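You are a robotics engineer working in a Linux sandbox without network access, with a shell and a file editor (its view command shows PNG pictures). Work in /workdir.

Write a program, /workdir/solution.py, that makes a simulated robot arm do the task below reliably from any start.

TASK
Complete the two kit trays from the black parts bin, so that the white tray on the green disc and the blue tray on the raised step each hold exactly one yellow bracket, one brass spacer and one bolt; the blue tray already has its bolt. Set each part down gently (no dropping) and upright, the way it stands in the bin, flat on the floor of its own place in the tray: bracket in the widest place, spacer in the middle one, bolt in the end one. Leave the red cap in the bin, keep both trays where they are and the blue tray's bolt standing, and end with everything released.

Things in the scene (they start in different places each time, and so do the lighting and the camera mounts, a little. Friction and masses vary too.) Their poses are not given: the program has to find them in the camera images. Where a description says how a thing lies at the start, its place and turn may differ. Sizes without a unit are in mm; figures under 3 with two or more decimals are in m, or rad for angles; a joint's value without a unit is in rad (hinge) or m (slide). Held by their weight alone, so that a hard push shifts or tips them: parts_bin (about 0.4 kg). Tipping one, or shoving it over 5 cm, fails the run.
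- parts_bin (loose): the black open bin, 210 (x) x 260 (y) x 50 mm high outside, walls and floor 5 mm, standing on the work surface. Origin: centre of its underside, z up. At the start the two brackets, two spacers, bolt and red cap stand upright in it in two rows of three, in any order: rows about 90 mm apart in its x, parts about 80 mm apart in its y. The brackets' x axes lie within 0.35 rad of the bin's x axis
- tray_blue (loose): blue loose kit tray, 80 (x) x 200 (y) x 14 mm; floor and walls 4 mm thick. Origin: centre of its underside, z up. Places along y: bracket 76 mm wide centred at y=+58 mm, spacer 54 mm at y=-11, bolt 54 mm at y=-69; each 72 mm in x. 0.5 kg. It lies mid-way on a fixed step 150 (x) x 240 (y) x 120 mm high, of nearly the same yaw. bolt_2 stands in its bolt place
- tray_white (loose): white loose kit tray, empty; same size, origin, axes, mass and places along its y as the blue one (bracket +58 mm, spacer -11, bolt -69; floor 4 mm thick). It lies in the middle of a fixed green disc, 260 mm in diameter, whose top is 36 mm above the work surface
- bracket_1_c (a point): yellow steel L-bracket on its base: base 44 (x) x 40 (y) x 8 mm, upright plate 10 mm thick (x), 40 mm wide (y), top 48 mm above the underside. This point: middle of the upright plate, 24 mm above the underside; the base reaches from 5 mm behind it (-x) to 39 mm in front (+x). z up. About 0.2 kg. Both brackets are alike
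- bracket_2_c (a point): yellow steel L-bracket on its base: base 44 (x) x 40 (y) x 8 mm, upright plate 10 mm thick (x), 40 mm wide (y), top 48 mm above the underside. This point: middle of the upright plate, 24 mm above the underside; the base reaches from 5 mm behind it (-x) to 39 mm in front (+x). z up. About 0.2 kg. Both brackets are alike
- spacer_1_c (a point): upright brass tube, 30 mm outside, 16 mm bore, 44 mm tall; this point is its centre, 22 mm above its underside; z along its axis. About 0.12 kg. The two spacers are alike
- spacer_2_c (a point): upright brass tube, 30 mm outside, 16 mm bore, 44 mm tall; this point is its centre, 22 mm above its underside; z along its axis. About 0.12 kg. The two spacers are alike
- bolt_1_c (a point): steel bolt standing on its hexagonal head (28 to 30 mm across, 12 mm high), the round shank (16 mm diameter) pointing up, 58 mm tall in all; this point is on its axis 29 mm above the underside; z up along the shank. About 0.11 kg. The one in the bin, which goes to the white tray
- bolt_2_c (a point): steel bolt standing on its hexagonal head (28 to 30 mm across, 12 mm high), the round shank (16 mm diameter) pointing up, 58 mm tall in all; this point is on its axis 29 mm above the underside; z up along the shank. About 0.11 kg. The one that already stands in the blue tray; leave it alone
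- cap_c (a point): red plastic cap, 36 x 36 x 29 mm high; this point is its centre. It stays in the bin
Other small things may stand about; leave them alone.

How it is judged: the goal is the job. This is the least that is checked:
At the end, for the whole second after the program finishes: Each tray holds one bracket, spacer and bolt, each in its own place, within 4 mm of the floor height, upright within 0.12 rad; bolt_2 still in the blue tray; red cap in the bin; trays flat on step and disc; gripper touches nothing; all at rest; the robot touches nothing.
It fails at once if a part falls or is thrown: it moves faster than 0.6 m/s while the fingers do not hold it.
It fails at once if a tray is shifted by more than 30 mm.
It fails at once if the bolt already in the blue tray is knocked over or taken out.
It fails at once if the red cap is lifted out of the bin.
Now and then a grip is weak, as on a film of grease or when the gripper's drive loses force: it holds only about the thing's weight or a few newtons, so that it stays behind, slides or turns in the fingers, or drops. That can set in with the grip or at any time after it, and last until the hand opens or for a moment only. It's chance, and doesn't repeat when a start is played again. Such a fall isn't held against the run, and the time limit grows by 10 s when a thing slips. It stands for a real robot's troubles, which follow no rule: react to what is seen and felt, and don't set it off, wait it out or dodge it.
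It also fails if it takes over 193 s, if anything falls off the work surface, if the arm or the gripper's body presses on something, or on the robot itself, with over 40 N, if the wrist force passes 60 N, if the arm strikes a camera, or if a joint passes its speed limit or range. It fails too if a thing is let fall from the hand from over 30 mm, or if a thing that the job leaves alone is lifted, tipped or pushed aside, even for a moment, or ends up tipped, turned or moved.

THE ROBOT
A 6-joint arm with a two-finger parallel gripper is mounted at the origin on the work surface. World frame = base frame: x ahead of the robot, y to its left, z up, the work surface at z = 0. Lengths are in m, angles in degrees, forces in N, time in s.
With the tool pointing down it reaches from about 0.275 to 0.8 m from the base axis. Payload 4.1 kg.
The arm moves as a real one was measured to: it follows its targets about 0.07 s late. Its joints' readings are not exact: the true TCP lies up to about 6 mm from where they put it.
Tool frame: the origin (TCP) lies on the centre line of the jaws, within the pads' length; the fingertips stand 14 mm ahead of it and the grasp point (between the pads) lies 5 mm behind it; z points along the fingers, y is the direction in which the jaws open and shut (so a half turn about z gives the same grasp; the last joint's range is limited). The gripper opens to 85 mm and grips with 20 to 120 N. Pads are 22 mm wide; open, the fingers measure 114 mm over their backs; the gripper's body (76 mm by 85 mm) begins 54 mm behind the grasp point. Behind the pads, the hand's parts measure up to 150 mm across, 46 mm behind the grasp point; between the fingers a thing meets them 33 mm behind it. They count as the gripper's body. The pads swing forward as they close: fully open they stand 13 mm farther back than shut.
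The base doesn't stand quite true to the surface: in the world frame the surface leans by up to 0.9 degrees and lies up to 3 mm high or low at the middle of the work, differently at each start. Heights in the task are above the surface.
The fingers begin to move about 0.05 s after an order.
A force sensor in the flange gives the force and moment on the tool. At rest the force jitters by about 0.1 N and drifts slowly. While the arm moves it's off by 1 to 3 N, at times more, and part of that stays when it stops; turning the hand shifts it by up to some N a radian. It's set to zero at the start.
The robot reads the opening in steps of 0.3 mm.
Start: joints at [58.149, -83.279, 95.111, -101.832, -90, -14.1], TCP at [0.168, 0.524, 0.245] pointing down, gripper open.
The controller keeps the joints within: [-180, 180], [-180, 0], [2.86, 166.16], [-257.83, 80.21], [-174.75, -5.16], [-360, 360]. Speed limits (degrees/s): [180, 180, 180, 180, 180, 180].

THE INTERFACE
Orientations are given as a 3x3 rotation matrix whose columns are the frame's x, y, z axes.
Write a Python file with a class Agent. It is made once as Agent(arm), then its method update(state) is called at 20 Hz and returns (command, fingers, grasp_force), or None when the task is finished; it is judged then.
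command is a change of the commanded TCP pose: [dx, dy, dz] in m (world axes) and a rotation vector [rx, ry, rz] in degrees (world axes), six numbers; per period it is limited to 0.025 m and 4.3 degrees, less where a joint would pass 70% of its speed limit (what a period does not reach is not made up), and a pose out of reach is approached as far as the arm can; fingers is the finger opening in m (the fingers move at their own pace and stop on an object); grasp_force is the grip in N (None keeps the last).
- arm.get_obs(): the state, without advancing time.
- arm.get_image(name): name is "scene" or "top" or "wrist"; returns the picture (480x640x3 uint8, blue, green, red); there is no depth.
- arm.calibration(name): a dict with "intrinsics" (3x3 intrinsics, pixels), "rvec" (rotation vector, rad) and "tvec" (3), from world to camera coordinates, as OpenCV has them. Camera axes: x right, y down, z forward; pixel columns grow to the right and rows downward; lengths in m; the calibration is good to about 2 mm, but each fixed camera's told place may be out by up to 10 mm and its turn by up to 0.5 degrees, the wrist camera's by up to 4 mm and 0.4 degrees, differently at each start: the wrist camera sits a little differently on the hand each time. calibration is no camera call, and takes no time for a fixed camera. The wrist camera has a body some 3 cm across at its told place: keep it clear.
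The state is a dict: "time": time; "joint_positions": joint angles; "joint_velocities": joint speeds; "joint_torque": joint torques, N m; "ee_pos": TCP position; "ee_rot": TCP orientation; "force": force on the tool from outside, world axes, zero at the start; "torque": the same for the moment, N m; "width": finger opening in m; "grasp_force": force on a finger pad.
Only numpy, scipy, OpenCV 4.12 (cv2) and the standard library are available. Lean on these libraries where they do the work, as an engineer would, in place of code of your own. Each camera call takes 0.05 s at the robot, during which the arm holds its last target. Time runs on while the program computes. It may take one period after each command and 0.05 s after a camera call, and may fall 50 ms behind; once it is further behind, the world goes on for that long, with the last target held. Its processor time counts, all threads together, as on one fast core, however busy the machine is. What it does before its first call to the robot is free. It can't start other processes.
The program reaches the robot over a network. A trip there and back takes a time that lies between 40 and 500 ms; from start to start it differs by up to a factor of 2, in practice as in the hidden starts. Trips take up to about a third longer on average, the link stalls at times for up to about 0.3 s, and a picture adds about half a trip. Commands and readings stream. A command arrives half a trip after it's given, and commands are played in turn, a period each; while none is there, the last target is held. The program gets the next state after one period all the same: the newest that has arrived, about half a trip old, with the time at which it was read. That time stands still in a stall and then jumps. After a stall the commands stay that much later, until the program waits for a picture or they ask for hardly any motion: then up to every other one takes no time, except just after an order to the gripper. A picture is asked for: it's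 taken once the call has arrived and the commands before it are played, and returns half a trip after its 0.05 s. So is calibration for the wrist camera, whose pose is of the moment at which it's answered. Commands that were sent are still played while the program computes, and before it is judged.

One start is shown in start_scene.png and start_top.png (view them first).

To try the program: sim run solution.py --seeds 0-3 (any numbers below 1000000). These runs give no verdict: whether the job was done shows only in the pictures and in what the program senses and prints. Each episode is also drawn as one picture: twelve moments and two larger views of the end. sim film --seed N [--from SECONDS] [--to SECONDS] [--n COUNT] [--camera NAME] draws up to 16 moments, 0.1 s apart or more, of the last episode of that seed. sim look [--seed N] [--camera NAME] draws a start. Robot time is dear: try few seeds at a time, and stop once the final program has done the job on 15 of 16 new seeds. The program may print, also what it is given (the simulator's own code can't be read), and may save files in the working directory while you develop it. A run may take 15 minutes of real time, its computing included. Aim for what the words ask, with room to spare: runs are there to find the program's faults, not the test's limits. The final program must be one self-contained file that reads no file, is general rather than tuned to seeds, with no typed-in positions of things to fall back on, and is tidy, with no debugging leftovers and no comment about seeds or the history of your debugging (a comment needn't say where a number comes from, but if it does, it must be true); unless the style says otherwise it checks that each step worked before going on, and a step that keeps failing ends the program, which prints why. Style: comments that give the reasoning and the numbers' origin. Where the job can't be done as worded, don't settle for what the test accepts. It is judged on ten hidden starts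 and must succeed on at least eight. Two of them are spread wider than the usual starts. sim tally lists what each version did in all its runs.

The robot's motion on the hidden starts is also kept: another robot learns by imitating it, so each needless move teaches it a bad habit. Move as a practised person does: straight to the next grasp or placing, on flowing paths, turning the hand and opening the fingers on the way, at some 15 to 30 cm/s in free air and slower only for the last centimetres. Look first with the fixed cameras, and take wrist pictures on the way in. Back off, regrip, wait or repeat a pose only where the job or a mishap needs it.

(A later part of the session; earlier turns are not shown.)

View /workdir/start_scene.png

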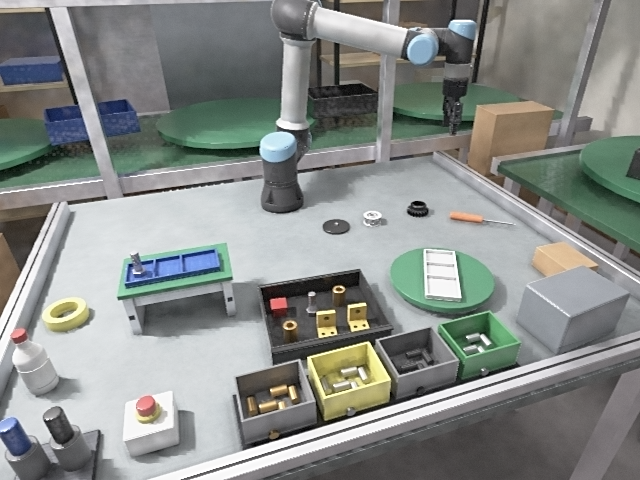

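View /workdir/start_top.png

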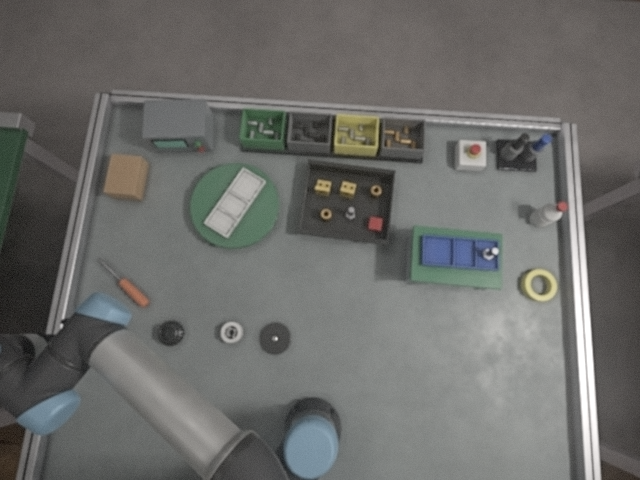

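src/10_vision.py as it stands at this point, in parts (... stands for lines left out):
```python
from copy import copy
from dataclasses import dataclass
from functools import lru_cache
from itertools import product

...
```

View /workdir/pics/part_0_0.png

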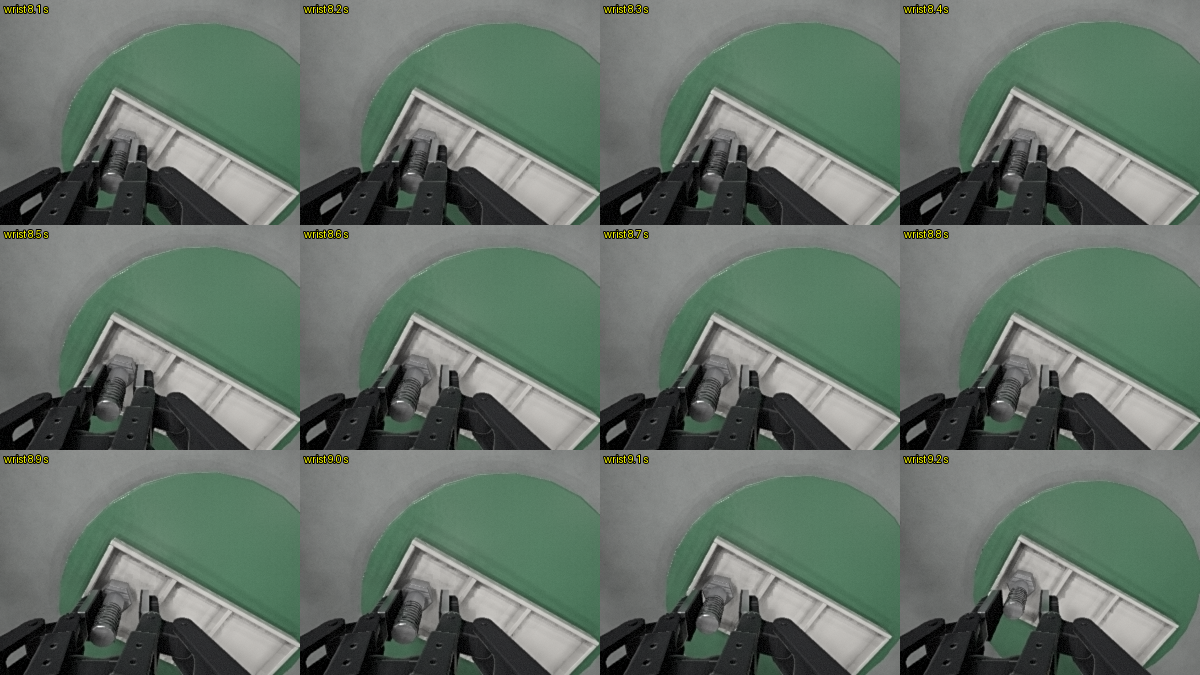

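```bash
cd /workdir; cat > t8.py <<'E'
from dev import *
ims=[]
for n in ('13663','13664'):
  d=run(n);P=[p for p in d['pics'] if p['name']=='wrist']
  for i in range(0,15,3):
    a,h,r=P[i:i+3];nxt=P[i+3] if i<12 else None
    w=h['state']['width'];kind='bracket' if w<.012 else 'bolt' if w<.02 else 'spacer'
    t0=a['state']['time'];pk=next(L for L in d['log'] if L[0]['time']>t0 and L[3]==0);pick=Pose(pk[1],pk[2])
    part=min([Pose(p[1],p[2]) for p in h['parts'] if p[0]==kind],key=lambda p:np.linalg.norm(p.pos-pick.pos))
    X=pick.inverse()*part;sh=SHAPES[kind]
    for p in (h,r):
        H=Pose(p['state']['ee_pos'],p['state']['ee_rot']);v=pv(p);v.camera=H.inverse()*v.camera
        sc,g=v.search(sh,[X],.004)[0]
        q,sup=v.refine(sh,g,(.003,.002,.003,.03 if p is h else .08,.08,.03),reaches=(6,4,3,2,2))
        print(kind,round(sc,2),round(sup,2),(q.map(sh.middle)-X.map(sh.middle))*1000,np.degrees(rotvec_of(q.rot@X.rot.T)).round(1),'bottom',round((q.pos-X.pos)[2]*1000,1),round(v.share_shown(sh,q),2))
        ims.append(draw(v,[(sh,q)],2)[500:940,320:760])
grid(ims[:12],4)
E
python3 t8.py
```

View /workdir/pics/m0.png

```text
bolt 0.14 0.85 [-0.6368 -0.6375 -0.7749] [0.  0.4 0.1] bottom -0.8 0.32
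bolt 0.17 0.36 [ 1.1733 -2.9216  0.1658] [-0.4  1.4 -0.1] bottom 0.2 0.88
spacer 0.29 0.68 [-1.7177 -1.065  -0.6366] [ 0.2 -0.7  0. ] bottom -0.6 0.51
spacer 0.56 0.69 [-2.9799 -0.3639 -1.7524] [ 0.5  0.4 -0. ] bottom -1.8 0.97
bracket 0.37 0.77 [-1.0717 -0.139  -2.3284] [-0.1  0.3 -0. ] bottom -2.3 0.56
bracket 0.34 0.61 [-2.2093 -1.2934 -2.4574] [-0.9  0.5  0.1] bottom -2.2 0.66
spacer 0.35 0.71 [-1.7311 -0.8829  0.1137] [ 0.1 -0.7  0. ] bottom 0.1 0.54
spacer 0.71 0.74 [-2.5118 -0.5343 -1.7105] [ 0.3 -0.1  0. ] bottom -1.7 0.96
bracket 0.36 0.62 [-0.517  -0.1421 -0.1156] [ 0.6 -1.4  0.4] bottom -0.3 0.57
bracket 0.46 0.85 [ 1.2777  0.3801 -4.1044] [ 1.3 -1.3  0. ] bottom -4.5 0.68
spacer 0.31 0.65 [-0.7567 -0.2684 -0.9114] [ 0.9 -0.7  0. ] bottom -0.9 0.52
spacer 0.58 0.69 [-0.4948  0.5301 -2.4607] [ 0.7 -0.4 -0. ] bottom -2.5 0.97
spacer 0.34 0.61 [-1.3792 -0.7342  0.7288] [ 0.1 -0.8  0. ] bottom 0.7 0.51
spacer 0.7 0.65 [-2.7293  0.441  -0.1178] [-0.5 -0.3 -0. ] bottom -0.1 0.98
bolt 0.16 0.82 [-0.6098 -0.3865  0.1369] [-0.  -0.6 -0.1] bottom 0.1 0.28
bolt 0.43 0.78 [-0.8461  0.4712 -2.2174] [ 0.1 -0.8  0. ] bottom -2.2 0.86
bracket 0.43 0.9 [-0.1845 -0.1896 -1.4192] [-0.4  0.3 -0. ] bottom -1.3 0.58
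bracket 0.51 0.89 [-0.0123  0.1956 -3.2487] [ 0.1  0.2 -0.2] bottom -3.3 0.67
bracket 0.39 0.88 [-0.5583  0.1512 -0.8163] [0.1 0.4 0. ] bottom -0.8 0.56
bracket 0.44 0.69 [-0.6145  1.6092 -1.9222] [ 0.1  0.3 -0. ] bottom -2.0 0.71
```

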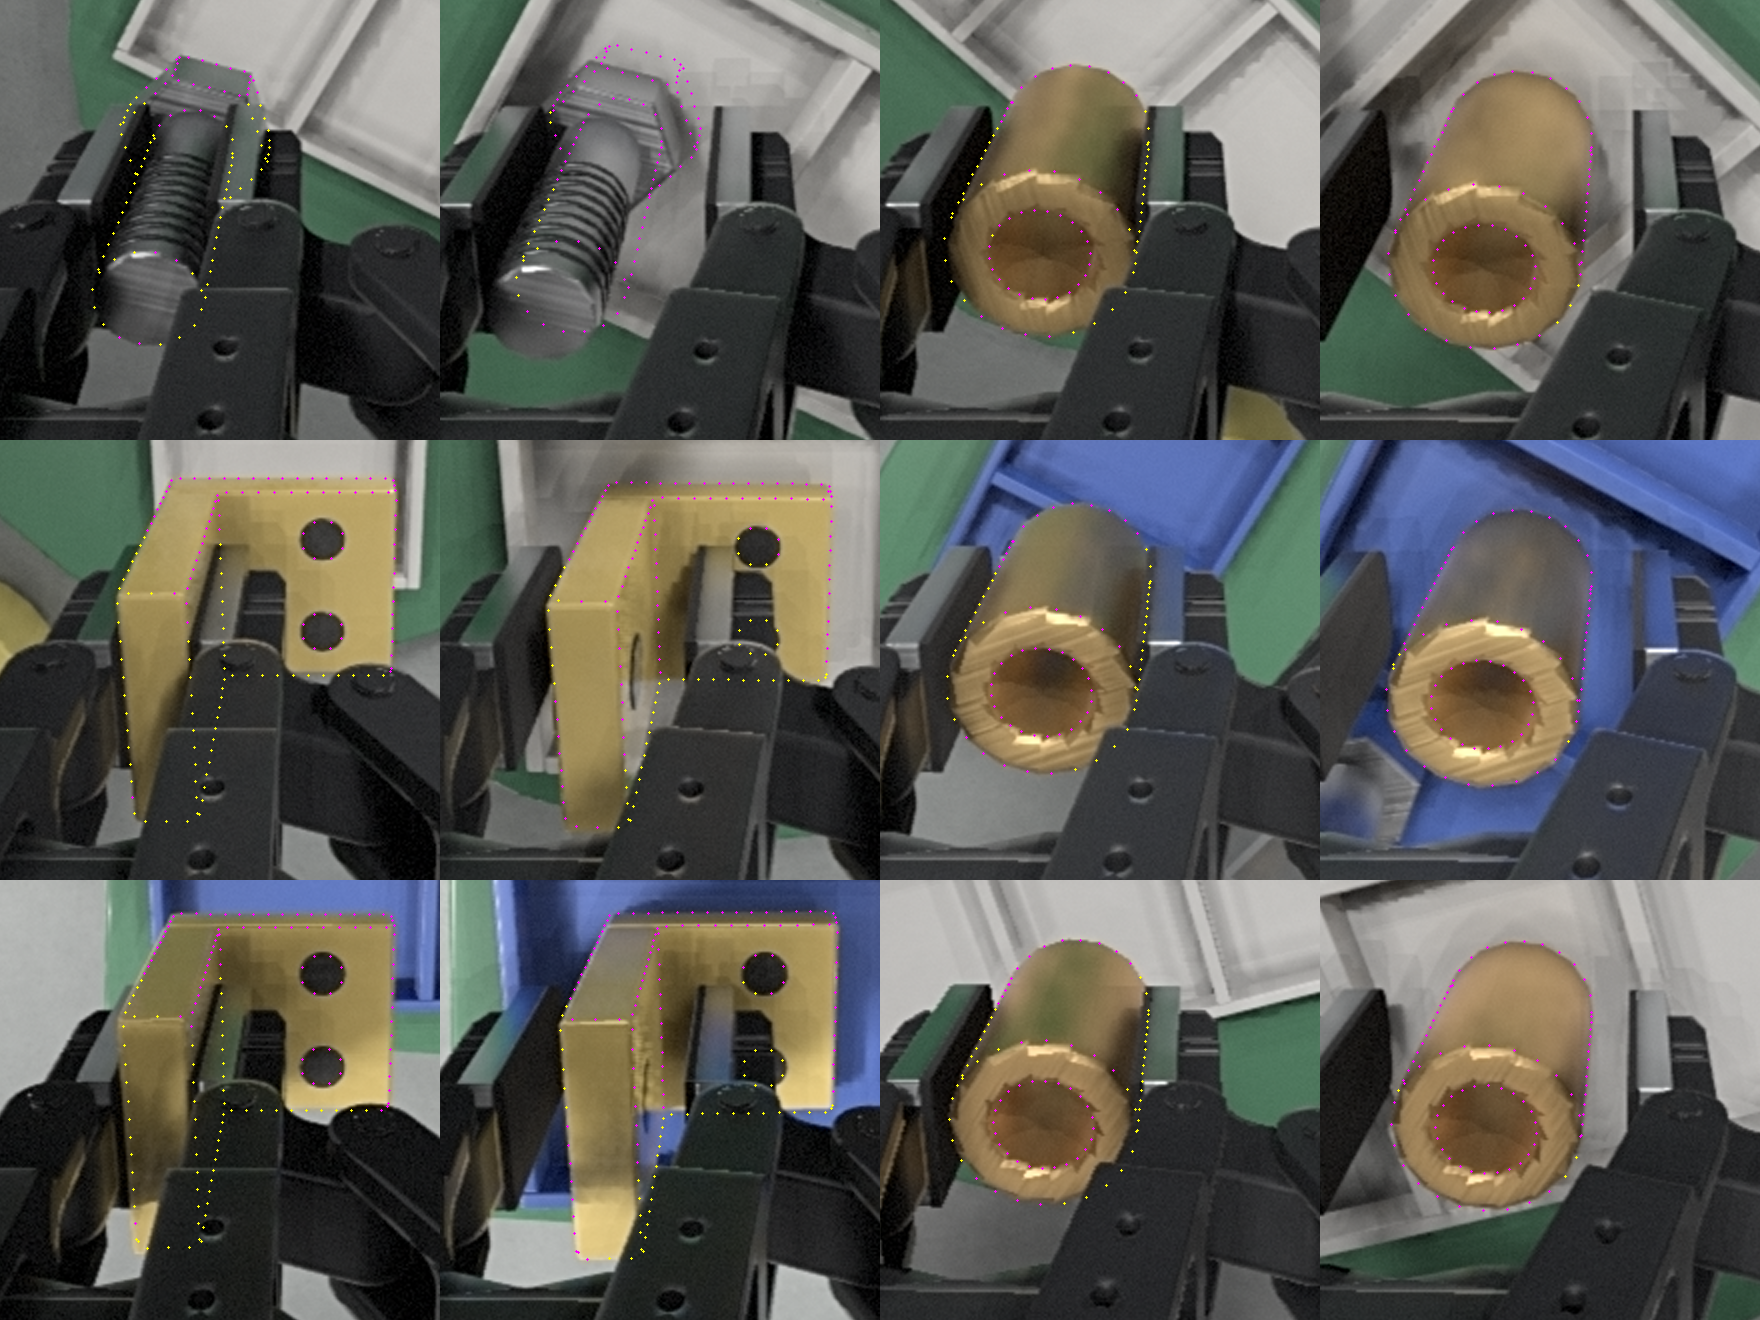

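```bash
cd /workdir; python3 - <<'E'
s=open('src/40_motion.py').read()
s=s.replace('''def evenly(''','''def tilt_and_heading(rot):
    """Split a hand orientation into a tilt from straight down (a level rotation vector) and a yaw."""
    axis = np.cross(-UP, rot[:, 2])
    size = np.linalg.norm(axis)
    tilt = axis * np.arctan2(size, -rot[2, 2]) / max(size, 1e-12)
    return tilt, Pose(rot=turn(-tilt) @ rot).yaw


def turning(rot_from, rot_to):
    """Orientation as a function of the share turned.  Tilt and yaw change apart, so the tilt never overshoots."""
    (tilt0, yaw0), (tilt1, yaw1) = tilt_and_heading(rot_from), tilt_and_heading(rot_to)
    return lambda share: turn(tilt0 + share * (tilt1 - tilt0)) @ turn(UP * (yaw0 + share * wrap(yaw1 - yaw0))) @ DOWN


def evenly(''')
s=s.replace('''    spin = rotvec_of(rot_to @ rot_from.T)
''','''    orientation = turning(rot_from, rot_to)
    # A tilted hand makes the wrist joints turn up to twice as fast as itself.
    sweep = np.linalg.norm(rotvec_of(orientation(0.55) @ orientation(0.45).T)) * 10
    sweep /= max(0.5, min(-rot_from[2, 2], -rot_to[2, 2]))
''').replace("* np.linalg.norm(spin) + 1e-9","* sweep + 1e-9").replace("turn(spin * row[3]) @ rot_from","orientation(row[3])")
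open('src/40_motion.py','w').write(s)

s=open('src/20_survey.py').read()
a=s.index("def densest")
s=s[:a]+'''def clutter_in(view):
    """Pixels of the top picture on the outline of something: the bare table is smooth."""
    gx, gy = (cv2.Sobel(cv2.blur(view.tone, (3, 3)), -1, *order, scale=1 / 8) for order in ((1, 0), (0, 1)))
    edges = cv2.inRange(np.sqrt((gx ** 2 + gy ** 2).sum(axis=2)), 2 * EDGE_NOISE, 99)
    return cv2.morphologyEx(edges, cv2.MORPH_CLOSE, np.ones((7, 7), np.uint8))


'''+s[a:]
open('src/20_survey.py','w').write(s)

s=open('src/30_hand.py').read()
s+='''

def wrist_joints(pose):
    """Centres of the three wrist housings for a hand pose, the one on the forearm last.

    The lengths are a UR5e's with a 159 mm tool; they reproduce the task's start pose.
    """
    third = pose.pos - pose.rot[:, 2] * 0.259
    base = np.arctan2(third[1], third[0]) - np.arcsin(min(1.0, 0.1333 / np.hypot(third[0], third[1])))
    across = np.array([-np.sin(base), np.cos(base), 0.0])
    link = np.cross(pose.rot[:, 2], across)
    second = third - 0.0997 * link / np.linalg.norm(link)
    return np.array([third, second, second - 0.1333 * across])


def find_in_hand(view, hand, shape, expected):
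    """Pose of the held part in the tool frame, or None.  It may have slid down or turned about the jaws."""
    view = copy(view)
    view.camera = hand.inverse() * view.camera
    sinking = -hand.rot[2] * (1, 0, 1)
    guesses = [Pose(sinking * slide * MM, turn((0, angle, 0))) * expected
               for slide in range(0, 31, 5) for angle in np.radians([0, -10, 10, -20, 20, -32, 32, -45, 45])]
    slack = (3 * MM, 1 * MM, 3 * MM, 0.02, 0.1, 0.02)
    unmoved, support = view.refine(shape, expected, slack, reaches=(8, 5, 3, 2))
    if support > 0.75:
        return unmoved
    # A part that has not moved is by far the likeliest, so another pose must fit clearly better.
    fits = [(unmoved, support + 0.1)]
    fits += [view.refine(shape, guess, slack) for _, guess in view.search(shape, guesses, 4 * MM, 3)[:3]]
    pose, support = max(fits, key=lambda fit: fit[1])
    return pose if support > 0.5 else None
'''
open('src/30_hand.py','w').write(s)

s=open('src/50_cell.py').read()
s=s.replace('''    close_up: bool = False  # the pose comes from the wrist camera, not just the top one
''','''    close_up: bool = False  # the pose comes from the wrist camera, not just the top one
    movable: bool = True
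''').replace('''        return self.pose.map(self.shape.middle)
''','''        return self.pose.map(self.shape.middle)

    @property
    def upright(self):
        return self.pose.lean < 0.2
''')
s=s.replace('''    def widened(''','''    def squares(self):
        """The middle of every square, at z = 0."""
        x, y = np.indices(self.heights.shape) * self.CELL + self.CORNER[:, None, None]
        return np.dstack([x, y, np.zeros_like(x)])

    def widened(''')
s=s.replace('''CONTENTS = ["cap", "bolt", "bracket", "bracket", "spacer", "spacer"]
''','''CONTENTS = ["cap", "bolt", "bracket", "bracket", "spacer", "spacer"]
# The directions in a part that can point up when it lies at rest.  The bracket also lies on its back,
# on either side, or like a roof on its two free ends; the bolt's head props its shank up by 7 degrees.
LYING = {"bracket": [(1, 0, 0), (0, 1, 0), (0, -1, 0), (-40, 0, -34)],
         "spacer": [(1, 0, 0)],
         "bolt": [(0, 1, -0.13), (1, 0, -0.13)]}
RESTS = {kind: [UP] + [np.array(up) / np.linalg.norm(up) for up in ups] for kind, ups in LYING.items()}
''')
a=s.index("class Cell:");b=s.index("    def place(")
s=s[:a]+'''class Cell:
    """The program's belief about the cell, in the frame in which the arm reports its pose."""

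    def __init__(self, top):
        self.top = top
        self.trays = find_trays(top)
        self.step = find_step(top, self.trays["blue"])
        self.bin = find_bin(top)
        self.close_up = set()       # the stations that the wrist camera has seen
        self.lost = []              # (kind, where it was last) of parts that are not where they were thought
        self.parts = [Part(kind, pose, movable=kind != "cap")
                      for kind, pose in standing_in_bin(top, self.bin, CONTENTS, [])]
        place = self.place("blue", "bolt")
        standing = top.search(SHAPES["bolt"], resting("bolt", place.pos, place.pos[2]), 12 * MM, stride=1)[0][1]
        self.parts.append(Part("bolt", standing, tray="blue", movable=False))

    def missing(self):
        kinds = CONTENTS + ["bolt"]
        for part in self.parts:
            kinds.remove(part.kind)
        return kinds

    def lose(self, part, where):
        self.parts.remove(part)
        self.lost.append((part.kind, where))

'''+s[b:]
a=s.index("    def relief(");b=s.index("    def overhang(")
s=s[:a]+'''    def credit(self, part):
        """Count the part as done if it stands in a place that was open."""
        for tray, kind in self.open_places():
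            if kind == part.kind and self.stands_in_place(part, tray):
                part.tray = tray

    def table_level(self, point):
        """The surface leans a little: its height is taken from the nearest stations."""
        feet = np.array([self.bin.pos] + [pose.pos - UP * TRAY_HEIGHT[name] for name, pose in self.trays.items()])
        return np.average(feet[:, 2], weights=1 / (np.linalg.norm((feet - point)[:, :2], axis=1) + 0.01) ** 2)

    def floors(self, near):
        """Relief of the level surfaces on which a part can lie."""
        relief = Relief(self.table_level(near))
        relief.add(BIN_SOLIDS[-1:], self.bin)
        relief.add([DISC_SOLID], self.trays["white"])
        relief.add(STEP.solids, self.step)
        for tray in self.trays.values():
            relief.add(TRAY_SOLIDS[:1], tray)
        return relief

    def relief(self, leave_out=None):
        relief = self.floors(leave_out.centre if leave_out else self.bin.pos)
        relief.add(BIN_SOLIDS, self.bin)
        for tray in self.trays.values():
            relief.add(TRAY_SOLIDS, tray)
        for part in self.parts:
            if part is not leave_out:
                relief.add(part.shape.solids, part.pose)
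        return relief

    @cached_property
    def strangers(self):
        """Relief of everything else that the first top picture showed, taken as 80 mm high."""
        mask = clutter_in(self.top)
        for solids, pose in ((BIN_SOLIDS, self.bin), ([DISC_SOLID], self.trays["white"]), (STEP.solids, self.step)):
            mask &= ~self.top.silhouette(solids, pose, grow=10)
        relief = Relief(Relief.DATUM)
        pixels = self.top.project(relief.squares() + UP * 20 * MM).astype(np.float32)
        relief.heights[cv2.remap(mask, pixels, None, cv2.INTER_NEAREST) > 0] = round((80 * MM - Relief.DATUM) / MM)
        return relief

    @cached_property
    def spare_spot(self):
        """The most open piece of table in easy reach, for turning a fallen part over."""
        floors = self.floors(self.bin.pos)
        squares = floors.squares()
        bare = (floors.heights == floors.heights.min()) & (self.strangers.heights == 0)
        room = cv2.distanceTransform(bare.astype(np.uint8), cv2.DIST_L2, 5)
        radius = np.linalg.norm(squares, axis=2)
        room *= (radius > 0.38) & (radius < 0.6) & (squares[..., 0] > 0.15)
        spot = squares.reshape(-1, 3)[room.argmax()]
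        return spot + UP * self.table_level(spot)

'''+s[b:]
a=s.index("    def study(self")
s=s[:a]+'''    def study(self, view, station):
        """Refit the bin or a tray to a wrist picture.  Returns whether it was recognised."""
        shape, old = (BIN, self.bin) if station == "bin" else (TRAY, self.trays[station])
        others = [(part.shape, part.pose) for part in self.parts if part.tray == station]
        first = station not in self.close_up
        # The top camera leaves about 25 mm of doubt, an earlier wrist picture about 4 mm.
        tries = product((-8, -4, 0, 4, 8), (-0.035, 0, 0.035)) if first else [(0, 0)]
        guesses = [Pose(old.pos + UP * z * MM, turn(UP * yaw) @ old.rot) for z, yaw in tries]
        guess = view.search(shape, guesses, (30 if first else 6) * MM, 3 if first else 2)[0][1]
        slack = sliding(3 * MM, (4 if first else 1) * MM, 0.03)
        pose, support = view.refine(shape, guess, slack, others)
        if support < 0.4:
            return False
        if first and station == "white":
            # From close the dividers settle which way round the tray lies.
            flipped, flipped_support = view.refine(shape, pose * flat(0, 0, 0, np.pi), slack, reaches=(2,))
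            pose = flipped if flipped_support > support + 0.04 else pose
        # Most of the top camera's error is common to the whole cell.
        for name in ["bin", *self.trays]:
            if name == station or not self.close_up:
                self.shift(name, pose.pos - old.pos)
        if station == "bin":
            self.bin = pose
        else:
            self.trays[station] = pose
        self.close_up.add(station)
        return True

    def study_part(self, view, part, tilt=0.0):
        """Refit a part to a wrist picture, letting it tip by about `tilt`.  Returns whether it was recognised."""
        guesses = [part.pose] if part.close_up else resting(part.kind, part.centre, part.pose.pos[2])
        slack = (3 * MM, 3 * MM, 1.5 * MM, tilt, tilt, 0.15)
        fits = [view.refine(part.shape, guess, slack, self.occluders(part))
                for _, guess in view.search(part.shape, guesses, (7 if part.close_up else 14) * MM)[:2]]
        pose, support = max(fits, key=lambda fit: fit[1])
        if support < 0.45:
            return False
        part.pose, part.close_up = pose, True
        return True

    def study_bin(self, view, wanted):
        """Refit the bin and the parts not yet seen from close; then look for any that are missing."""
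        self.study(view, "bin")
        for part in [part for part in self.parts if not part.tray and not part.close_up]:
            if (part is wanted or view.share_shown(part.shape, part.pose) > 0.8) and not self.study_part(view, part):
                self.parts.remove(part)
        for kind, pose in standing_in_bin(view, self.bin, self.missing(), self.parts) if self.missing() else []:
            part = Part(kind, pose, close_up=True, movable=kind != "cap")
            if self.study_part(view, part):
                self.parts.append(part)

    def check_placed(self, view):
        """Whatever was placed earlier and is in full view must still be standing there."""
        for part in [part for part in self.parts if part.tray in self.close_up]:
            if view.share_shown(part.shape, part.pose) > 0.9 and not self.study_part(view, part) and part.movable:
                self.lose(part, part.centre)

    def find_loose(self, view, kind, near):
        """Search a wrist picture, outward from `near`, for a part at rest in any attitude.  Returns it or None."""
        shape, floors = SHAPES[kind], self.floors(near)
        for part in self.parts:
            view = view.without(view.silhouette(part.shape.solids, part.pose, grow=3))
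        tiles = sorted(product(range(-5, 6), repeat=2), key=lambda tile: np.hypot(*tile))
        fits = []
        for tile in tiles:
            middle = near + np.r_[tile, 0] * 50 * MM
            heights = floors.at(middle + ring(25 * MM, 0, 8))
            for level in {heights.min(), heights.max()} if np.ptp(heights) > 8 * MM else {np.median(heights)}:
                centre = np.r_[middle[:2], level + 15 * MM]
                if self.worth_searching(view, kind, centre):
                    guesses = view.search(shape, resting(kind, centre, level, RESTS[kind]), 30 * MM, 3)
                    fits += [self.settle(view, kind, guess) for score, guess in guesses[:4] if score > 0.15]
            # A clear match ends the search; a doubtful one has to be the best in the picture.
            if fits and max(fit[0] for fit in fits) > 0.5:
                break
        score, pose = max(fits, key=lambda fit: fit[0], default=(0.0, None))
        return Part(kind, pose, close_up=True) if score > 0.25 else None

    @staticmethod
    def worth_searching(view, kind, centre):
        """Whether the picture shows the place, and anything of the part's colour there."""
        pixels = view.project(centre + np.vstack([ring(radius * MM, 0, 12) for radius in (8, 16, 24, 32)]))
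        pixels = np.rint(pixels[view.shows(pixels)]).astype(int)
        return len(pixels) > 20 and (kind == "bolt" or view.colour("warm")[pixels[:, 1], pixels[:, 0]].any())

    @staticmethod
    def settle(view, kind, guess):
        """Refine a guess at a loose part, lying flat or propped up on something.  Returns (score, pose)."""
        shape = SHAPES[kind]
        pose, support = view.refine(shape, guess, sliding(4 * MM, 3 * MM, 0.2), reaches=(7, 5, 3, 2))
        propped, better = view.refine(shape, pose, (4 * MM, 4 * MM, 5 * MM, 0.25, 0.25, 0.2), reaches=(8, 6, 4, 3, 2))
        if better > support + 0.12:
            pose, support = propped, better
        body = view.silhouette(shape.solids, pose) & ~view.covered
        warm = cv2.countNonZero(body & view.colour("warm")) / max(cv2.countNonZero(body), 1)
        coloured = 1 - warm if kind == "bolt" else min(1.0, warm / 0.8)
        return support * coloured * view.search(shape, [pose], 0, stride=1)[0][0], pose

    def newcomers(self, top, kind):
        """Part-sized things in a top picture that the first one did not show and no known part explains."""
        changed = cv2.inRange(np.abs(cv2.blur(top.tone - self.top.tone, (3, 3))).max(axis=2), 0.9, 99)
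        changed = cv2.morphologyEx(changed, cv2.MORPH_CLOSE, np.ones((5, 5), np.uint8))
        if kind != "bolt":
            changed &= top.colour("warm")
        spots = [centre for centre, _, _ in top.blobs(changed, 30 * MM, 2e-4, 4e-3)]
        known = top.on_level(top.project([part.centre for part in self.parts]), 30 * MM)
        return [spot for spot in spots if 0.28 < np.hypot(spot[0], spot[1]) < 0.8 and spot[0] > 0
                and np.linalg.norm(known - spot, axis=1).min() > 35 * MM and not self.in_bin(spot)]
'''
open('src/50_cell.py','w').write(s)
s=open('src/10_vision.py').read()
s=s.replace("import lru_cache","import cached_property, lru_cache")
open('src/10_vision.py','w').write(s)
E
cat > src/60_plan.py <<'E'


# --------------------------------------------------------------------------
# Choosing a grasp and a way to set the part down
# --------------------------------------------------------------------------

X_AXIS, Y_AXIS = np.eye(3)[:2]
JAW_ROOM = 8 * MM               # on each side of the part; the wrist camera places it to about 2 mm
MAX_TILT = np.radians(58)       # of the hand; beyond it the body and the wrist come down to the table
BLOCKED = 1000.0                # the cost of what cannot be done; a quarter turn of the hand costs 1


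@dataclass
class Grip:
    """A way to hold a part, in its own frame and in mm."""
    jaws: np.ndarray    # the direction in which the jaws shut; None on a round part
    width: float
    tip: tuple          # the fingertips on a standing part: 7 mm above the tray's walls, 9 above the bolt's head
    middles: list       # what the pads may close on when the part lies, and how far beyond it they may reach
    cost: float = 0.0


GRIPS = {
    # Flat pads on the plate's faces square the bracket up; its narrow sides are the second choice.
    "bracket": [Grip(X_AXIS, 10, (0, 0, 17), [((0, 0, 31), 8)]),
                Grip(Y_AXIS, 40, (2, 0, 17), [((4, 0, 25), 3), ((3, 0, 7), 8)], cost=2.5)],
    "spacer": [Grip(None, 30, (0, 0, 17), [((0, 0, 27), 6)])],
    "bolt": [Grip(None, 16, (0, 0, 21), [((0, 0, 33), 6)])],
}


@dataclass
class Move:
    """One pick and place.  The poses are the hand's; an empty `tray` means the spare spot."""
    part: Part
    tray: str
    width: float
    pick: Pose
    put: Pose
    cost: float

    @property
    def opening(self):
        return self.width + 2 * JAW_ROOM


def hand_at(tip, jaws, approach, width):
    """Hand pose that has its fingertips, shut to `width` mm, at `tip` (mm)."""
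    return Pose((np.asarray(tip) - approach * fingertip(width)) * MM, np.c_[np.cross(jaws, approach), jaws, approach])


def hand_tilt(pose):
    return np.pi - pose.lean


def spins(count):
    return [flat(0, 0, 0, 2 * np.pi * i / count) for i in range(count)]


def turns_between(first, second):
    """Matrix of the angles between two lists of poses."""
    traces = np.einsum("aij,bij->ab", np.array([pose.rot for pose in first]), np.array([pose.rot for pose in second]))
    return np.arccos(((traces - 1) / 2).clip(-1, 1))


def holds(part, grip, hand):
    """Pairs of a hand pose in the part's frame and the equivalent poses of the part to apply it to."""
    if part.upright and grip.jaws is None:
        # The first of the 24 ways round is the one that needs no turn of the hand.
        facing = part.pose * flat(0, 0, 0, hand.yaw + np.pi - part.pose.yaw)
        return [(hand_at(grip.tip, Y_AXIS, -UP, grip.width), [facing * spin for spin in spins(24)])]
    if part.upright:
        return [(hand_at(grip.tip, side * grip.jaws, -UP, grip.width), [part.pose]) for side in (1, -1)]
    # A lying part is taken with level jaws and a tilted hand, which then tips it up about the jaws' axis.
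    stances = [part.pose]
    if part.kind == "spacer":
        stances.append(part.pose * Pose((0, 0, 44 * MM), DOWN))
    found = []
    for stance in stances:
        up = stance.rot[2]
        jaws = np.cross(UP, up) if grip.jaws is None else grip.jaws
        jaws = jaws / np.linalg.norm(jaws)
        floor = (np.vstack(part.shape.solids) @ up).min() / MM
        for (middle, beyond), angle in product(grip.middles, np.radians(np.arange(-165, 166, 15))):
            approach = turn(jaws * angle) @ -UP
            if abs(jaws @ up) < 0.45 and -approach @ up > np.cos(MAX_TILT):
                # The 22 mm pads' lower corners stay 3 mm above what the part lies on.
                spare = middle @ up - floor - 3 - 11 * abs(np.cross(jaws, approach) @ up)
                tip = middle + approach * min(beyond, spare / (-approach @ up))
                if spare > -3:
                    found += [(hand_at(tip, side * jaws, approach, grip.width), [stance]) for side in (1, -1)]
    return found


def arm_cost(cell, relief, pose):
    """Price of the wrist's position under a tilted hand: out of reach, or its 120 mm housings low over things."""
    if hand_tilt(pose) < 0.15:
        return 0.0
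    if hand_tilt(pose) > MAX_TILT:
        return BLOCKED
    joints = wrist_joints(pose)
    housings = (joints[:, None] + np.r_[ring(75 * MM, -40 * MM, 12), ring(40 * MM, -75 * MM, 8)]).reshape(-1, 3)
    if not 0.26 < np.linalg.norm(joints[-1] - UP * 0.1625) < 0.78 or (relief.at(housings) > housings[:, 2]).any():
        return BLOCKED
    low = housings[housings[:, 2] < 0.2]
    return 3 * hand_tilt(pose) ** 2 + (3.0 if (cell.strangers.at(low) > 0).any() else 0.0)


def pose_costs(cell, relief, poses, opening, on_table=False):
    """Price of having the hand at each pose: tight spots, and nearness to things of unknown height."""
    costs = np.array([arm_cost(cell, relief, pose) for pose in poses])
    free = [pose for pose, cost in zip(poses, costs) if cost < BLOCKED]
    if free:
        extra = np.interp(relief.margins(free, opening), [-1, 0, 2, 4, 6, 8, 12], [BLOCKED, 20, 8, 3, 1.2, 0.5, 0])
        if on_table:
            extra += np.interp(cell.strangers.margins(free, opening), [-1, 12], [8, 0])
        else:
            extra += (cell.overhang(free) - 10 * MM).clip(0) / (15 * MM)
        costs[costs < BLOCKED] += extra
    return costs


def destinations(cell, part, spare):
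    """(tray, poses for the part) for each open place, or for the spare spot."""
    if spare:
        # Every attitude but the bracket's roof, from which one move cannot stand it up.
        ups = [up for up in RESTS[part.kind] if up[2] > -0.5]
        return [("", resting(part.kind, cell.spare_spot, cell.spare_spot[2], ups, steps=12))]
    # In the middle of the place; a bracket stands square to the walls.
    centred = [spin * Pose(-part.shape.middle * (1, 1, 0)) for spin in spins(4 if part.kind == "bracket" else 24)]
    return [(tray, [cell.place(tray, kind) * pose for pose in centred])
            for tray, kind in cell.open_places() if kind == part.kind]


def turn_costs(hand, wrist_angle, picks, puts):
    """Price of turning the hand to each pick and on to each put."""
    costs = (turns_between([hand], picks).T + turns_between(picks, puts)) / (np.pi / 2)
    # The last joint turns against the hand's yaw; keep it well inside its +-360 degrees.
    first = wrap(np.array([pose.yaw for pose in picks]) - hand.yaw)[:, None]
    second = wrap(np.array([pose.yaw for pose in puts]) - hand.yaw - first)
    return costs + 4 * (np.abs(wrist_angle - first - second) - np.radians(200)).clip(0)


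def moves_of(cell, part, hand, wrist_angle, spare):
    """The best Move of the part for each way of holding it and each destination."""
    relief = cell.relief(leave_out=part)
    on_table = not cell.in_bin(part.centre) and part.centre[2] < cell.table_level(part.centre) + 35 * MM
    # The top camera can mistake which way a bracket faces, so round parts go first.
    doubt = 3.0 if part.kind == "bracket" and not part.close_up else 0.0
    for grip in GRIPS[part.kind]:
        opening = grip.width * MM + 2 * JAW_ROOM
        for hold, stances in holds(part, grip, hand):
            picks = [stance * hold for stance in stances]
            # Beside a lying part the fingertips are meant to come close to the floor, and feel for it.
            raised = [pose.shifted(UP * (0 if part.upright else 3 * MM)) for pose in picks]
            pick_costs = pose_costs(cell, relief, raised, opening, on_table)[:, None] + grip.cost + doubt
            for tray, goals in destinations(cell, part, spare) if pick_costs.min() < BLOCKED else []:
                puts = [goal * hold for goal in goals]
                raised = [pose.shifted(UP * (0 if tray else 6 * MM)) for pose in puts]
                costs = pick_costs + pose_costs(cell, relief, raised, opening, not tray)
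                costs += turn_costs(hand, wrist_angle, picks, puts)
                i, j = np.unravel_index(costs.argmin(), costs.shape)
                yield Move(part, tray, grip.width * MM, picks[i], puts[j], costs[i, j])


def plan(cell, parts, hand, wrist_angle):
    """The cheapest Move of one of the parts.  One that cannot go straight to a tray goes to the spare spot."""
    moves = [move for part in parts for move in moves_of(cell, part, hand, wrist_angle, spare=False)]
    if min((move.cost for move in moves), default=BLOCKED) > 14:
        for part in parts:
            if np.linalg.norm((part.centre - cell.spare_spot)[:2]) > 50 * MM or part.pose.rot[2, 2] < -0.5:
                moves += [replace(move, cost=move.cost + 12) for move in moves_of(cell, part, hand, wrist_angle, True)]
    best = min(moves, key=lambda move: move.cost, default=None)
    if best is None or best.cost >= BLOCKED:
        raise Failure("the hand has no room to take the " + " or ".join(part.kind for part in parts))
    return best


def plan_put(cell, move, in_hand, hand, wrist_angle):
    """The move again, for how the part really sits in the hand and where the tray really is."""
    relief = cell.relief(leave_out=move.part)
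    for spare in (False, True) if move.tray else (True,):
        for tray, goals in destinations(cell, move.part, spare):
            if tray in (move.tray, ""):
                puts = [goal * in_hand.inverse() for goal in goals]
                if move.part.kind != "bracket":
                    # A round part may face any way, so it can also go down without a turn of the hand.
                    nearest = turns_between([hand], puts)[0].argmin()
                    pivot = Pose(goals[nearest].map(move.part.shape.middle))
                    puts.append(pivot * flat(0, 0, 0, hand.yaw - puts[nearest].yaw) * pivot.inverse() * puts[nearest])
                raised = [pose.shifted(UP * (0 if tray else 6 * MM)) for pose in puts]
                costs = pose_costs(cell, relief, raised, move.opening, spare)
                # Turning now, so near the tray, is dearer than it would have been on the way.
                costs += 4 * turn_costs(hand, wrist_angle, [hand], puts)[0]
                if costs.min() < BLOCKED:
                    return replace(move, tray=tray, put=puts[costs.argmin()])
    raise Failure(f"there is no room to set the {move.part.kind} down")


def route(relief, start, goal, carried):
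    """Corners of a path that leaves and arrives vertically and arches over everything between.

    `carried` holds further points, in the tool frame, that must stay clear.
    """
    share = np.linspace(0, 1, 25)
    track = start.pos + np.outer(share, goal.pos - start.pos)
    # A straight line between the cell's sides would pass too near the base: bow it outward.
    radius = np.linalg.norm(track[:, :2], axis=1)
    bow = 4 * share * (1 - share)
    short = (min(0.38, radius[0], radius[-1]) - radius[1:-1]) / bow[1:-1]
    track[:, :2] *= (1 + max(short.max(), 0) * bow / radius)[:, None]
    local = np.vstack([hand_points(46)[0][::3], carried])
    orientation = turning(start.rot, goal.rot)
    offsets = np.vstack([local @ orientation(part).T for part in (0, 0.25, 0.5, 0.75, 1)])
    for end in (start, goal):
        if hand_tilt(end) > 0.15:
            offsets = np.vstack([offsets, *(joint - end.pos + ring(60 * MM, -60 * MM, 8) for joint in wrist_joints(end))])
    # 20 mm of room beside and below: rounding the corners takes up to 12 mm of it.
    needed = (relief.widened(10).at(track[:, None] + offsets) - offsets[:, 2]).max(axis=1) + 20 * MM
    distance = np.linalg.norm((goal.pos - start.pos)[:2])
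    needed[0] = max(needed[0], start.pos[2])
    needed[-1] = max(needed[-1], goal.pos[2] + min(25 * MM, 0.2 * distance))
    # The upper hull of the needed heights has no dips; a slight arch eases its corners.
    hull = ConvexHull(np.r_[np.c_[share, needed], [(0, -1), (1, -1)]]).vertices
    hull = np.sort(hull[hull < len(share)])
    arch = needed[0] + share * (needed[-1] - needed[0]) + min(30 * MM, 0.1 * distance) * bow
    track[:, 2] = np.maximum(np.interp(share, share[hull], needed[hull]), arch)
    return [start.pos, *track, goal.pos]
E
sed -i 's/^from dataclasses import dataclass$/from dataclasses import dataclass, replace/' src/10_vision.py
cat > src/70_agent.py <<'E'


# --------------------------------------------------------------------------
# The job
# --------------------------------------------------------------------------

# The gripper's least force is ten times a part's weight, and lets a part that lands early
# slide in the pads instead of loading the wrist.
GRIP_FORCE = 20.0
HOVER = 80 * MM         # height above a grasp or a placing from which the wrist picture is taken
OVERVIEW = 155 * MM     # height of the hand above a floor from which it sees a whole bin
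CREEP = 0.008           # m/s while feeling for a floor; contact builds about 15 N per mm ordered
TOUCH = 3.0             # N that count as contact; creeping, the force is steady to about 1 N
BUMP = 9.0              # N that count as a collision; in motion the force is off by 3 N or more
MAX_TRIES = 14          # moves started, for the five that the job needs


class Agent:
    """The job is one generator; each `yield` hands a command to the robot and waits a period."""

    def __init__(self, arm):
        self.arm = arm
        self.state = self.cell = self.mount = self.intrinsics = None
        self.hand = None            # the commanded pose: the sum of the changes sent
        self.opening = 85 * MM
        self.script = self.work()
        for grip in sum(GRIPS.values(), []):
            hand_points(round(grip.width + 2 * JAW_ROOM / MM))

    def update(self, state):
        self.state = state
        try:
            return next(self.script, None)
        except Failure as failure:
            self.report(f"stopping: {failure}")
            return None

    def report(self, text):
        print(f"{self.state['time']:6.1f} s  {text}")

    # ---- senses ----

    @property
    def measured(self):
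        return Pose(self.state["ee_pos"], self.state["ee_rot"])

    @property
    def wrist_angle(self):
        return np.radians(self.state["joint_positions"][5])

    def camera(self, name):
        told = self.arm.calibration(name)
        rot = turn(told["rvec"]).T
        return np.asarray(told["intrinsics"]), Pose(-rot @ np.ravel(told["tvec"]), rot)

    def top_view(self):
        return View(self.arm.get_image("top"), *self.camera("top"))

    def calibrate(self):
        self.intrinsics, camera = self.camera("wrist")
        told = self.hand.inverse() * camera
        self.mount = true_mount(View(self.arm.get_image("wrist"), self.intrinsics, told), told, self.state["width"])

    def look(self):
        """Wrist picture with the hand masked out.  The arm has played every command by then."""
        image = self.arm.get_image("wrist")
        self.state = self.arm.get_obs()
        # What the controller could not reach is not made up, so go on from where the arm is.
        if np.linalg.norm(self.measured.pos - self.hand.pos) > 3 * MM or turns_between([self.measured], [self.hand]) > 0.03:
            self.hand = self.measured
        view = View(image, self.intrinsics, self.measured * self.mount)
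        view.covered = view.silhouette(hand_solids(self.state["width"]), self.measured)
        return view

    def holding(self, move):
        """Without the part the fingers close further; each part is at least 10 mm thick."""
        return self.state["width"] > move.width - 4 * MM

    def bump_alarm(self):
        before = np.array(self.state["force"])
        return lambda: np.linalg.norm(self.state["force"] - before) > BUMP

    # ---- motions ----

    def command(self, pose):
        change = np.r_[pose.pos - self.hand.pos, np.degrees(rotvec_of(pose.rot @ self.hand.rot.T))]
        self.hand = pose
        return change, self.opening, GRIP_FORCE

    def follow(self, poses, alarm=None):
        """Play the poses.  Returns False at once if the alarm goes off."""
        for pose in poses:
            if alarm and alarm():
                return False
            yield self.command(pose)
        return True

    def travel(self, goal, held=None, in_hand=None, opening=None, alarm=None):
        """Arch over to the goal, setting the fingers to `opening` once they are clear."""
        # Allow for a held part sliding 15 mm in the fingers unnoticed.
        carried = in_hand.map(np.vstack(held.shape.solids)) + UP * 15 * MM if held else np.empty((0, 3))
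        corners = route(self.cell.relief(leave_out=held), self.hand, goal, carried)
        rise = corners[1][2] - corners[0][2]
        poses = timed(rounded(corners, 22 * MM), self.hand.rot, goal.rot, still=(rise, 10 * MM), slow=(4 * MM, 0))
        for i, pose in enumerate(poses):
            if alarm and alarm():
                # Brake along the path over three periods.
                track = np.array([self.hand.pos] + [ahead.pos for ahead in poses[i:i + 2]])
                for ahead in (0.7, 1.15, 1.35):
                    yield self.command(Pose([np.interp(ahead, range(len(track)), axis) for axis in track.T], self.hand.rot))
                return False
            if opening and (pose.pos[2] > corners[1][2] - 20 * MM or pose is poses[-1]):
                self.opening = opening
            yield self.command(pose)
        return True

    def lined_up(self, goal):
        """Whether the hand is over the goal, near enough to correct the rest on the way down."""
        offset = self.hand.pos - goal.pos
        return np.hypot(offset[0], offset[1]) < 0.25 * offset[2] and turns_between([self.hand], [goal]) < 0.35

    def descend(self, goal, end_speed=0.0, alarm=None):
        """Down to the goal: corrections first, then a straight run in.  Returns False on an alarm."""
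        drop = (self.hand.pos - goal.pos)[2]
        points = rounded([self.hand.pos, goal.pos + UP * 0.7 * drop, goal.pos], 8 * MM)
        poses = timed(points, self.hand.rot, goal.rot, still=(0, 0.6 * drop), slow=(0, 15 * MM), end_speed=end_speed)
        return (yield from self.follow(poses, alarm))

    def rise(self, height):
        """Straight up to `height` above where the arm last reported itself."""
        top = np.r_[self.hand.pos[:2], self.measured.pos[2] + height]
        yield from self.follow(timed(evenly(np.array([self.hand.pos, top])), self.hand.rot, self.hand.rot))

    def feel_down(self, depth):
        """Creep down by up to `depth` until something pushes back.  Returns whether it did."""
        lowest = self.hand.pos[2] - depth
        free = [self.state["force"][2]]
        deadline = self.state["time"] + 3 + 4 * depth / CREEP
        while self.state["force"][2] - np.median(free[-6:]) < TOUCH:
            free.append(self.state["force"][2])
            lead = self.measured.pos[2] - self.hand.pos[2]
            if (self.hand.pos[2] <= lowest and lead < 0.3 * MM) or self.state["time"] > deadline:
                return False
            # Readings come late, and stand still in a stall: never order much beyond them.
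            step = CREEP * PERIOD if lead < 1.1 * MM and self.hand.pos[2] > lowest else 0.0
            yield self.command(self.hand.shifted(-UP * step))
        return True

    def ease_off(self, height):
        """Take back what was ordered beyond a contact, and `height` more."""
        yield self.command(Pose(np.r_[self.hand.pos[:2], self.measured.pos[2] + height], self.hand.rot))

    def wait_until(self, done, limit):
        start = self.state["time"]
        while not done() and self.state["time"] < start + limit:
            yield self.command(self.hand)

    def release(self, opening):
        self.opening = opening
        yield from self.wait_until(lambda: self.state["width"] > opening - 9 * MM, 2.0)
        if self.state["width"] < opening - 12 * MM:
            raise Failure("the fingers do not open")

    def vantage(self, spot, height):
        """The hand pointing down from `height` above the floor at the spot, and clear of all around."""
        floor = self.cell.floors(spot).at(spot)
        around = self.cell.relief().at(spot + np.r_[ring(30 * MM, 0), ring(60 * MM, 0)]).max()
        spot = spot * np.clip(np.hypot(spot[0], spot[1]), 0.32, 0.76) / np.hypot(spot[0], spot[1])
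        heading = tilt_and_heading(self.hand.rot)[1]
        return Pose(np.r_[spot[:2], max(floor + height, around + 45 * MM)], turn(UP * heading) @ DOWN)

    # ---- steps ----

    def fetch(self, move):
        """Take hold of the move's part.  Returns the move as finally planned, or None if it went wrong."""
        part, cell = move.part, self.cell
        if not part.upright:
            hover = self.vantage(part.centre, HOVER + 25 * MM)
        else:
            # The first picture of the bin is taken from higher up, to show all of the parts.
            hover = move.pick.shifted(UP * (HOVER if "bin" in cell.close_up else OVERVIEW - 30 * MM))
        if part.close_up and np.linalg.norm(hover.pos - self.hand.pos) < 0.1 and self.lined_up(move.pick):
            self.opening = move.opening
        else:
            yield from self.travel(hover, opening=move.opening)
            view = self.look()
            known = part.close_up
            if cell.in_bin(part.centre):
                cell.study_bin(view, part)
            if known and not cell.study_part(view, part, tilt=0.0 if part.upright else 0.05):
                cell.lose(part, part.centre)
            if part not in cell.parts:
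                self.report(f"no {part.kind} where one was expected")
                return None
            move = plan(cell, [part], self.hand, self.wrist_angle)
        if not self.lined_up(move.pick):
            yield from self.travel(move.pick.shifted(UP * 60 * MM), opening=move.opening)
        self.opening = move.opening
        if not (yield from self.descend(move.pick.shifted(UP * (0 if part.upright else 4 * MM)), alarm=self.bump_alarm())):
            self.report(f"the hand met something on the way to the {part.kind}")
            yield from self.rise(30 * MM)
            cell.lose(part, part.centre)
            return None
        # A lying part is low, so the fingertips find the floor first; they advance 2 mm as they close.
        if not part.upright and (yield from self.feel_down(10 * MM)):
            yield from self.ease_off(3 * MM)
        self.opening = 0.0
        yield from self.wait_until(lambda: self.state["grasp_force"] > 0.6 * GRIP_FORCE or not self.holding(move), 1.5)
        if abs(self.state["width"] - move.width) > 4 * MM:
            self.report(f"the fingers closed to {self.state['width'] / MM:.0f} mm, not on the {part.kind}")
            yield from self.release(max(move.opening, self.state["width"] + JAW_ROOM))
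            cell.lose(part, part.centre)
            return None
        return replace(move, pick=self.hand)

    def deliver(self, move):
        """Carry the part over and set it down."""
        part, cell = move.part, self.cell
        in_hand = move.pick.inverse() * part.pose
        in_hand = in_hand.shifted(-Y_AXIS * in_hand.map((0, 0, 25 * MM))[1])    # the jaws centre it

        def slipped():
            return not self.holding(move)

        for _ in range(4):
            if not (yield from self.travel(move.put.shifted(UP * HOVER), part, in_hand, alarm=slipped)):
                break
            view = self.look()
            seen = find_in_hand(view, self.measured, part.shape, in_hand)
            if slipped():
                break
            if seen:
                in_hand = self.reseated(part, in_hand, seen)
            if move.tray:
                view = view.without(view.silhouette(part.shape.solids, self.measured * in_hand, grow=6))
                if not cell.study(view, move.tray) and move.tray not in cell.close_up:
                    raise Failure(f"the {move.tray} tray is not where the top camera showed it")
            move = plan_put(cell, move, in_hand, self.hand, self.wrist_angle)
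            if not self.lined_up(move.put):
                continue
            # How far off the floor may be: little if the picture showed both it and the part.
            doubt = (2.5 if seen and move.tray else 8 if seen else 25) * MM
            bumped = self.bump_alarm()
            if (yield from self.descend(move.put.shifted(UP * doubt), CREEP, lambda: slipped() or bumped())):
                yield from self.set_down(move, in_hand, doubt + (4 if move.tray else 8) * MM)
                return
            if slipped():
                break
            self.report(f"the {part.kind} landed early")
            yield from self.rise(10 * MM)
        else:
            raise Failure(f"the {part.kind} cannot be set down")
        self.report(f"the {part.kind} slipped out of the fingers")
        cell.lose(part, self.measured.pos)

    def reseated(self, part, expected, seen):
        """The part's pose in the hand as seen, but for turns under 3 degrees, which come right as it lands."""
        middle = part.shape.middle
        shift, angle = np.linalg.norm(seen.map(middle) - expected.map(middle)), turns_between([seen], [expected])[0, 0]
        if shift > 4 * MM or angle > 0.05:
            self.report(f"the {part.kind} has slid {shift / MM:.0f} mm and turned {np.degrees(angle):.0f} degrees")
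        return seen if angle > 0.05 else expected.shifted(seen.map(middle) - expected.map(middle))

    def set_down(self, move, in_hand, depth):
        """Feel for the floor, let go, and see how the part stands."""
        part, cell = move.part, self.cell
        # A weak grip lets the part ride up unfelt; the depth is beyond any error in the floor's height.
        touched = yield from self.feel_down(depth)
        part.pose = (self.measured if touched else move.put) * in_hand
        if touched:
            yield from self.ease_off(0.2 * MM)
        yield from self.release(move.opening)
        if cell.study_part(self.look(), part, tilt=0.05):
            cell.credit(part)
            if part.tray or not move.tray:
                self.report(f"{part.kind} set down " + (f"in the {part.tray} tray" if part.tray else "for a new grasp"))
                return
        self.report(f"the {part.kind} was not seen standing in its place")
        cell.lose(part, part.centre)

    def locate(self, kind, where):
        """Find a lost part: below where it went missing, at what is new in the top picture, then all around."""
        cell = self.cell
        fallbacks = [cell.bin.pos, *(where + ring(0.16, 0, 4)), *(tray.pos for tray in cell.trays.values())]
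        if np.linalg.norm((where - cell.bin.pos)[:2]) > 0.3:
            fallbacks.append(fallbacks.pop(0))
        visited, spot = [], where
        while spot is not None and len(visited) < 10:
            yield from self.travel(self.vantage(spot, OVERVIEW), opening=GRIPS[kind][0].width * MM + 2 * JAW_ROOM)
            view = self.look()
            cell.check_placed(view)
            part = cell.find_loose(view, kind, spot)
            if part:
                cell.parts.append(part)
                cell.credit(part)
                self.report(f"found the {kind} " + ("standing" if part.upright else "lying"))
                return
            visited.append(spot)
            spots = sorted(cell.newcomers(self.top_view(), kind), key=lambda new: np.linalg.norm(new - where))[:3]
            spot = next((new for new in spots + fallbacks
                         if np.linalg.norm((np.array(visited) - new)[:, :2], axis=1).min() > 60 * MM), None)
        raise Failure(f"the {kind} cannot be found")

    def work(self):
        self.hand = self.measured
        cell = self.cell = Cell(self.top_view())
        self.calibrate()
        for _ in range(MAX_TRIES):
            while cell.lost:
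                kind, where = cell.lost.pop()
                if kind in cell.missing():
                    yield from self.locate(kind, where)
            if not cell.open_places():
                yield from self.rise(HOVER)
                cell.check_placed(self.look())
                if not cell.lost:
                    self.report("both trays are complete")
                    return
                continue
            waiting = [part for part in cell.parts if part.movable and not part.tray]
            if not waiting:
                cell.lost.append((cell.open_places()[0][1], cell.bin.pos))
                continue
            # A part that has got out of the bin or fallen over is dealt with while the hand is there.
            strays = [part for part in waiting if not (part.upright and cell.in_bin(part.centre))]
            try:
                move = plan(cell, strays or waiting, self.hand, self.wrist_angle)
            except Failure:
                move = plan(cell, waiting, self.hand, self.wrist_angle)
            move = yield from self.fetch(move)
            if move:
                yield from self.deliver(move)
        raise Failure(f"the trays are still not complete after {MAX_TRIES} tries")
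E
sed -i 's/def fixed_view(s,n): return s._keep(n,super().fixed_view(n))/def top_view(s): return s._keep("top",super().top_view())/' dbg_tail.py
sh mk.sh; sed -i 's/c.relief(\[m.part\])/c.relief(m.part)/; s/p.kind in GRIPS/p.movable/' t7.py; python3 t7.py | head -6 && sim run dbg.py --seeds 5,12,13,18
```

```text
0 0.13 bol16 0.1 m[12 12] 118/3ms | spa30 0.2 m[12 12] 73/3ms | bra10 0.5 m[12 12] 58/3ms | spa30 1.0 m[10 12] 25/3ms | bra10 1.7 m[12 12] 17/3ms
1 0.11 bol16 0.2 m[12 12] 68/3ms | bra10 0.3 m[12 12] 68/3ms | spa30 0.3 m[12 12] 36/3ms | bra10 1.3 m[12 12] 25/3ms | spa30 1.5 m[ 6 12] 8/3ms
2 0.2 spa30 0.1 m[12 12] 79/5ms | spa30 0.0 m[12 12] 65/3ms | bra10 0.3 m[12 12] 54/3ms | bra10 0.5 m[12 12] 24/3ms | bol16 0.5 m[12 12] 7/3ms
3 0.13 spa30 0.0 m[12 12] 70/3ms | bol16 0.0 m[12 12] 55/3ms | bra10 0.4 m[12 12] 47/3ms | bra10 0.9 m[12 12] 21/3ms | spa30 1.4 m[12 10] 8/3ms
4 0.12 spa30 0.0 m[12 12] 75/3ms | bol16 0.0 m[12 12] 60/3ms | spa30 0.1 m[12 12] 54/3ms | bra10 0.9 m[10 12] 46/3ms | bra10 2.5 m[ 8 12] 16/3ms
5 0.12 spa30 0.0 m[12 12] 80/3ms | spa30 0.6 m[10 12] 61/3ms | bol16 1.4 m[12 12] 55/3ms | bra10 2.1 m[ 8 12] 46/3ms | bra10 4.1 m[ 4 12] 16/3ms
seed 5: ran (43.94 s, 0.83 s of it while the program computed)
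  peaks (forces smoothed over 0.04 s; joint_speed as a share of its limit): {'wrist_N': 16.64, 'joint_speed': 0.48}
  printed:
       8.6 s  spacer set down in the white tray
      16.1 s  bolt set down in the white tray
      24.0 s  spacer set down in the blue tray
      33.1 s  bracket set down in the blue tray
      41.8 s  bracket set down in the white tray
      42.5 s  both trays are complete
    log 41_17214
seed 12: ran (51.88 s, 4.87 s of it while the program computed)
  peaks (forces smoothed over 0.04 s; joint_speed as a share of its limit): {'wrist_N': 41.22, 'joint_speed': 0.31}
  printed:
       2.5 s  no spacer where one was expected
       9.0 s  the spacer was not seen standing in its place
       9.9 s  found the spacer standing
      19.5 s  spacer set down in the blue tray
      27.9 s  the bolt was not seen standing in its place
      28.8 s  found the bolt standing
      39.8 s  bracket set down in the blue tray
      48.5 s  the bracket was not seen standing in its place
      49.6 s  found the bracket lying
      49.6 s  stopping: the hand has no room to take the bracket
    log 58_17215
seed 13: ran (47.76 s, 0.9 s of it while the program computed)
  peaks (forces smoothed over 0.04 s; joint_speed as a share of its limit): {'wrist_N': 12.26, 'joint_speed': 0.53}
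  printed:
       8.0 s  spacer set down in the blue tray
      16.7 s  bolt set down in the white tray
      27.5 s  spacer set down in the white tray
      37.6 s  bracket set down in the white tray
      45.6 s  bracket set down in the blue tray
      46.4 s  both trays are complete
    log 59_17219
seed 18: ran (42.55 s, 0.69 s of it while the program computed)
  peaks (forces smoothed over 0.04 s; joint_speed as a share of its limit): {'wrist_N': 17.36, 'joint_speed': 0.24}
  printed:
       9.0 s  spacer set down in the white tray
      16.0 s  bolt set down in the white tray
      22.4 s  bracket set down in the white tray
      30.4 s  spacer set down in the blue tray
      40.5 s  bracket set down in the blue tray
      41.2 s  both trays are complete
    log 45_17217
seed 5 drawn, picture: /workdir/pics/film_38_5.png
seed 12 drawn, picture: /workdir/pics/film_38_12.png
seed 13 drawn, picture: /workdir/pics/film_38_13.png
seed 18 drawn, picture: /workdir/pics/film_38_18.png
4 run
```

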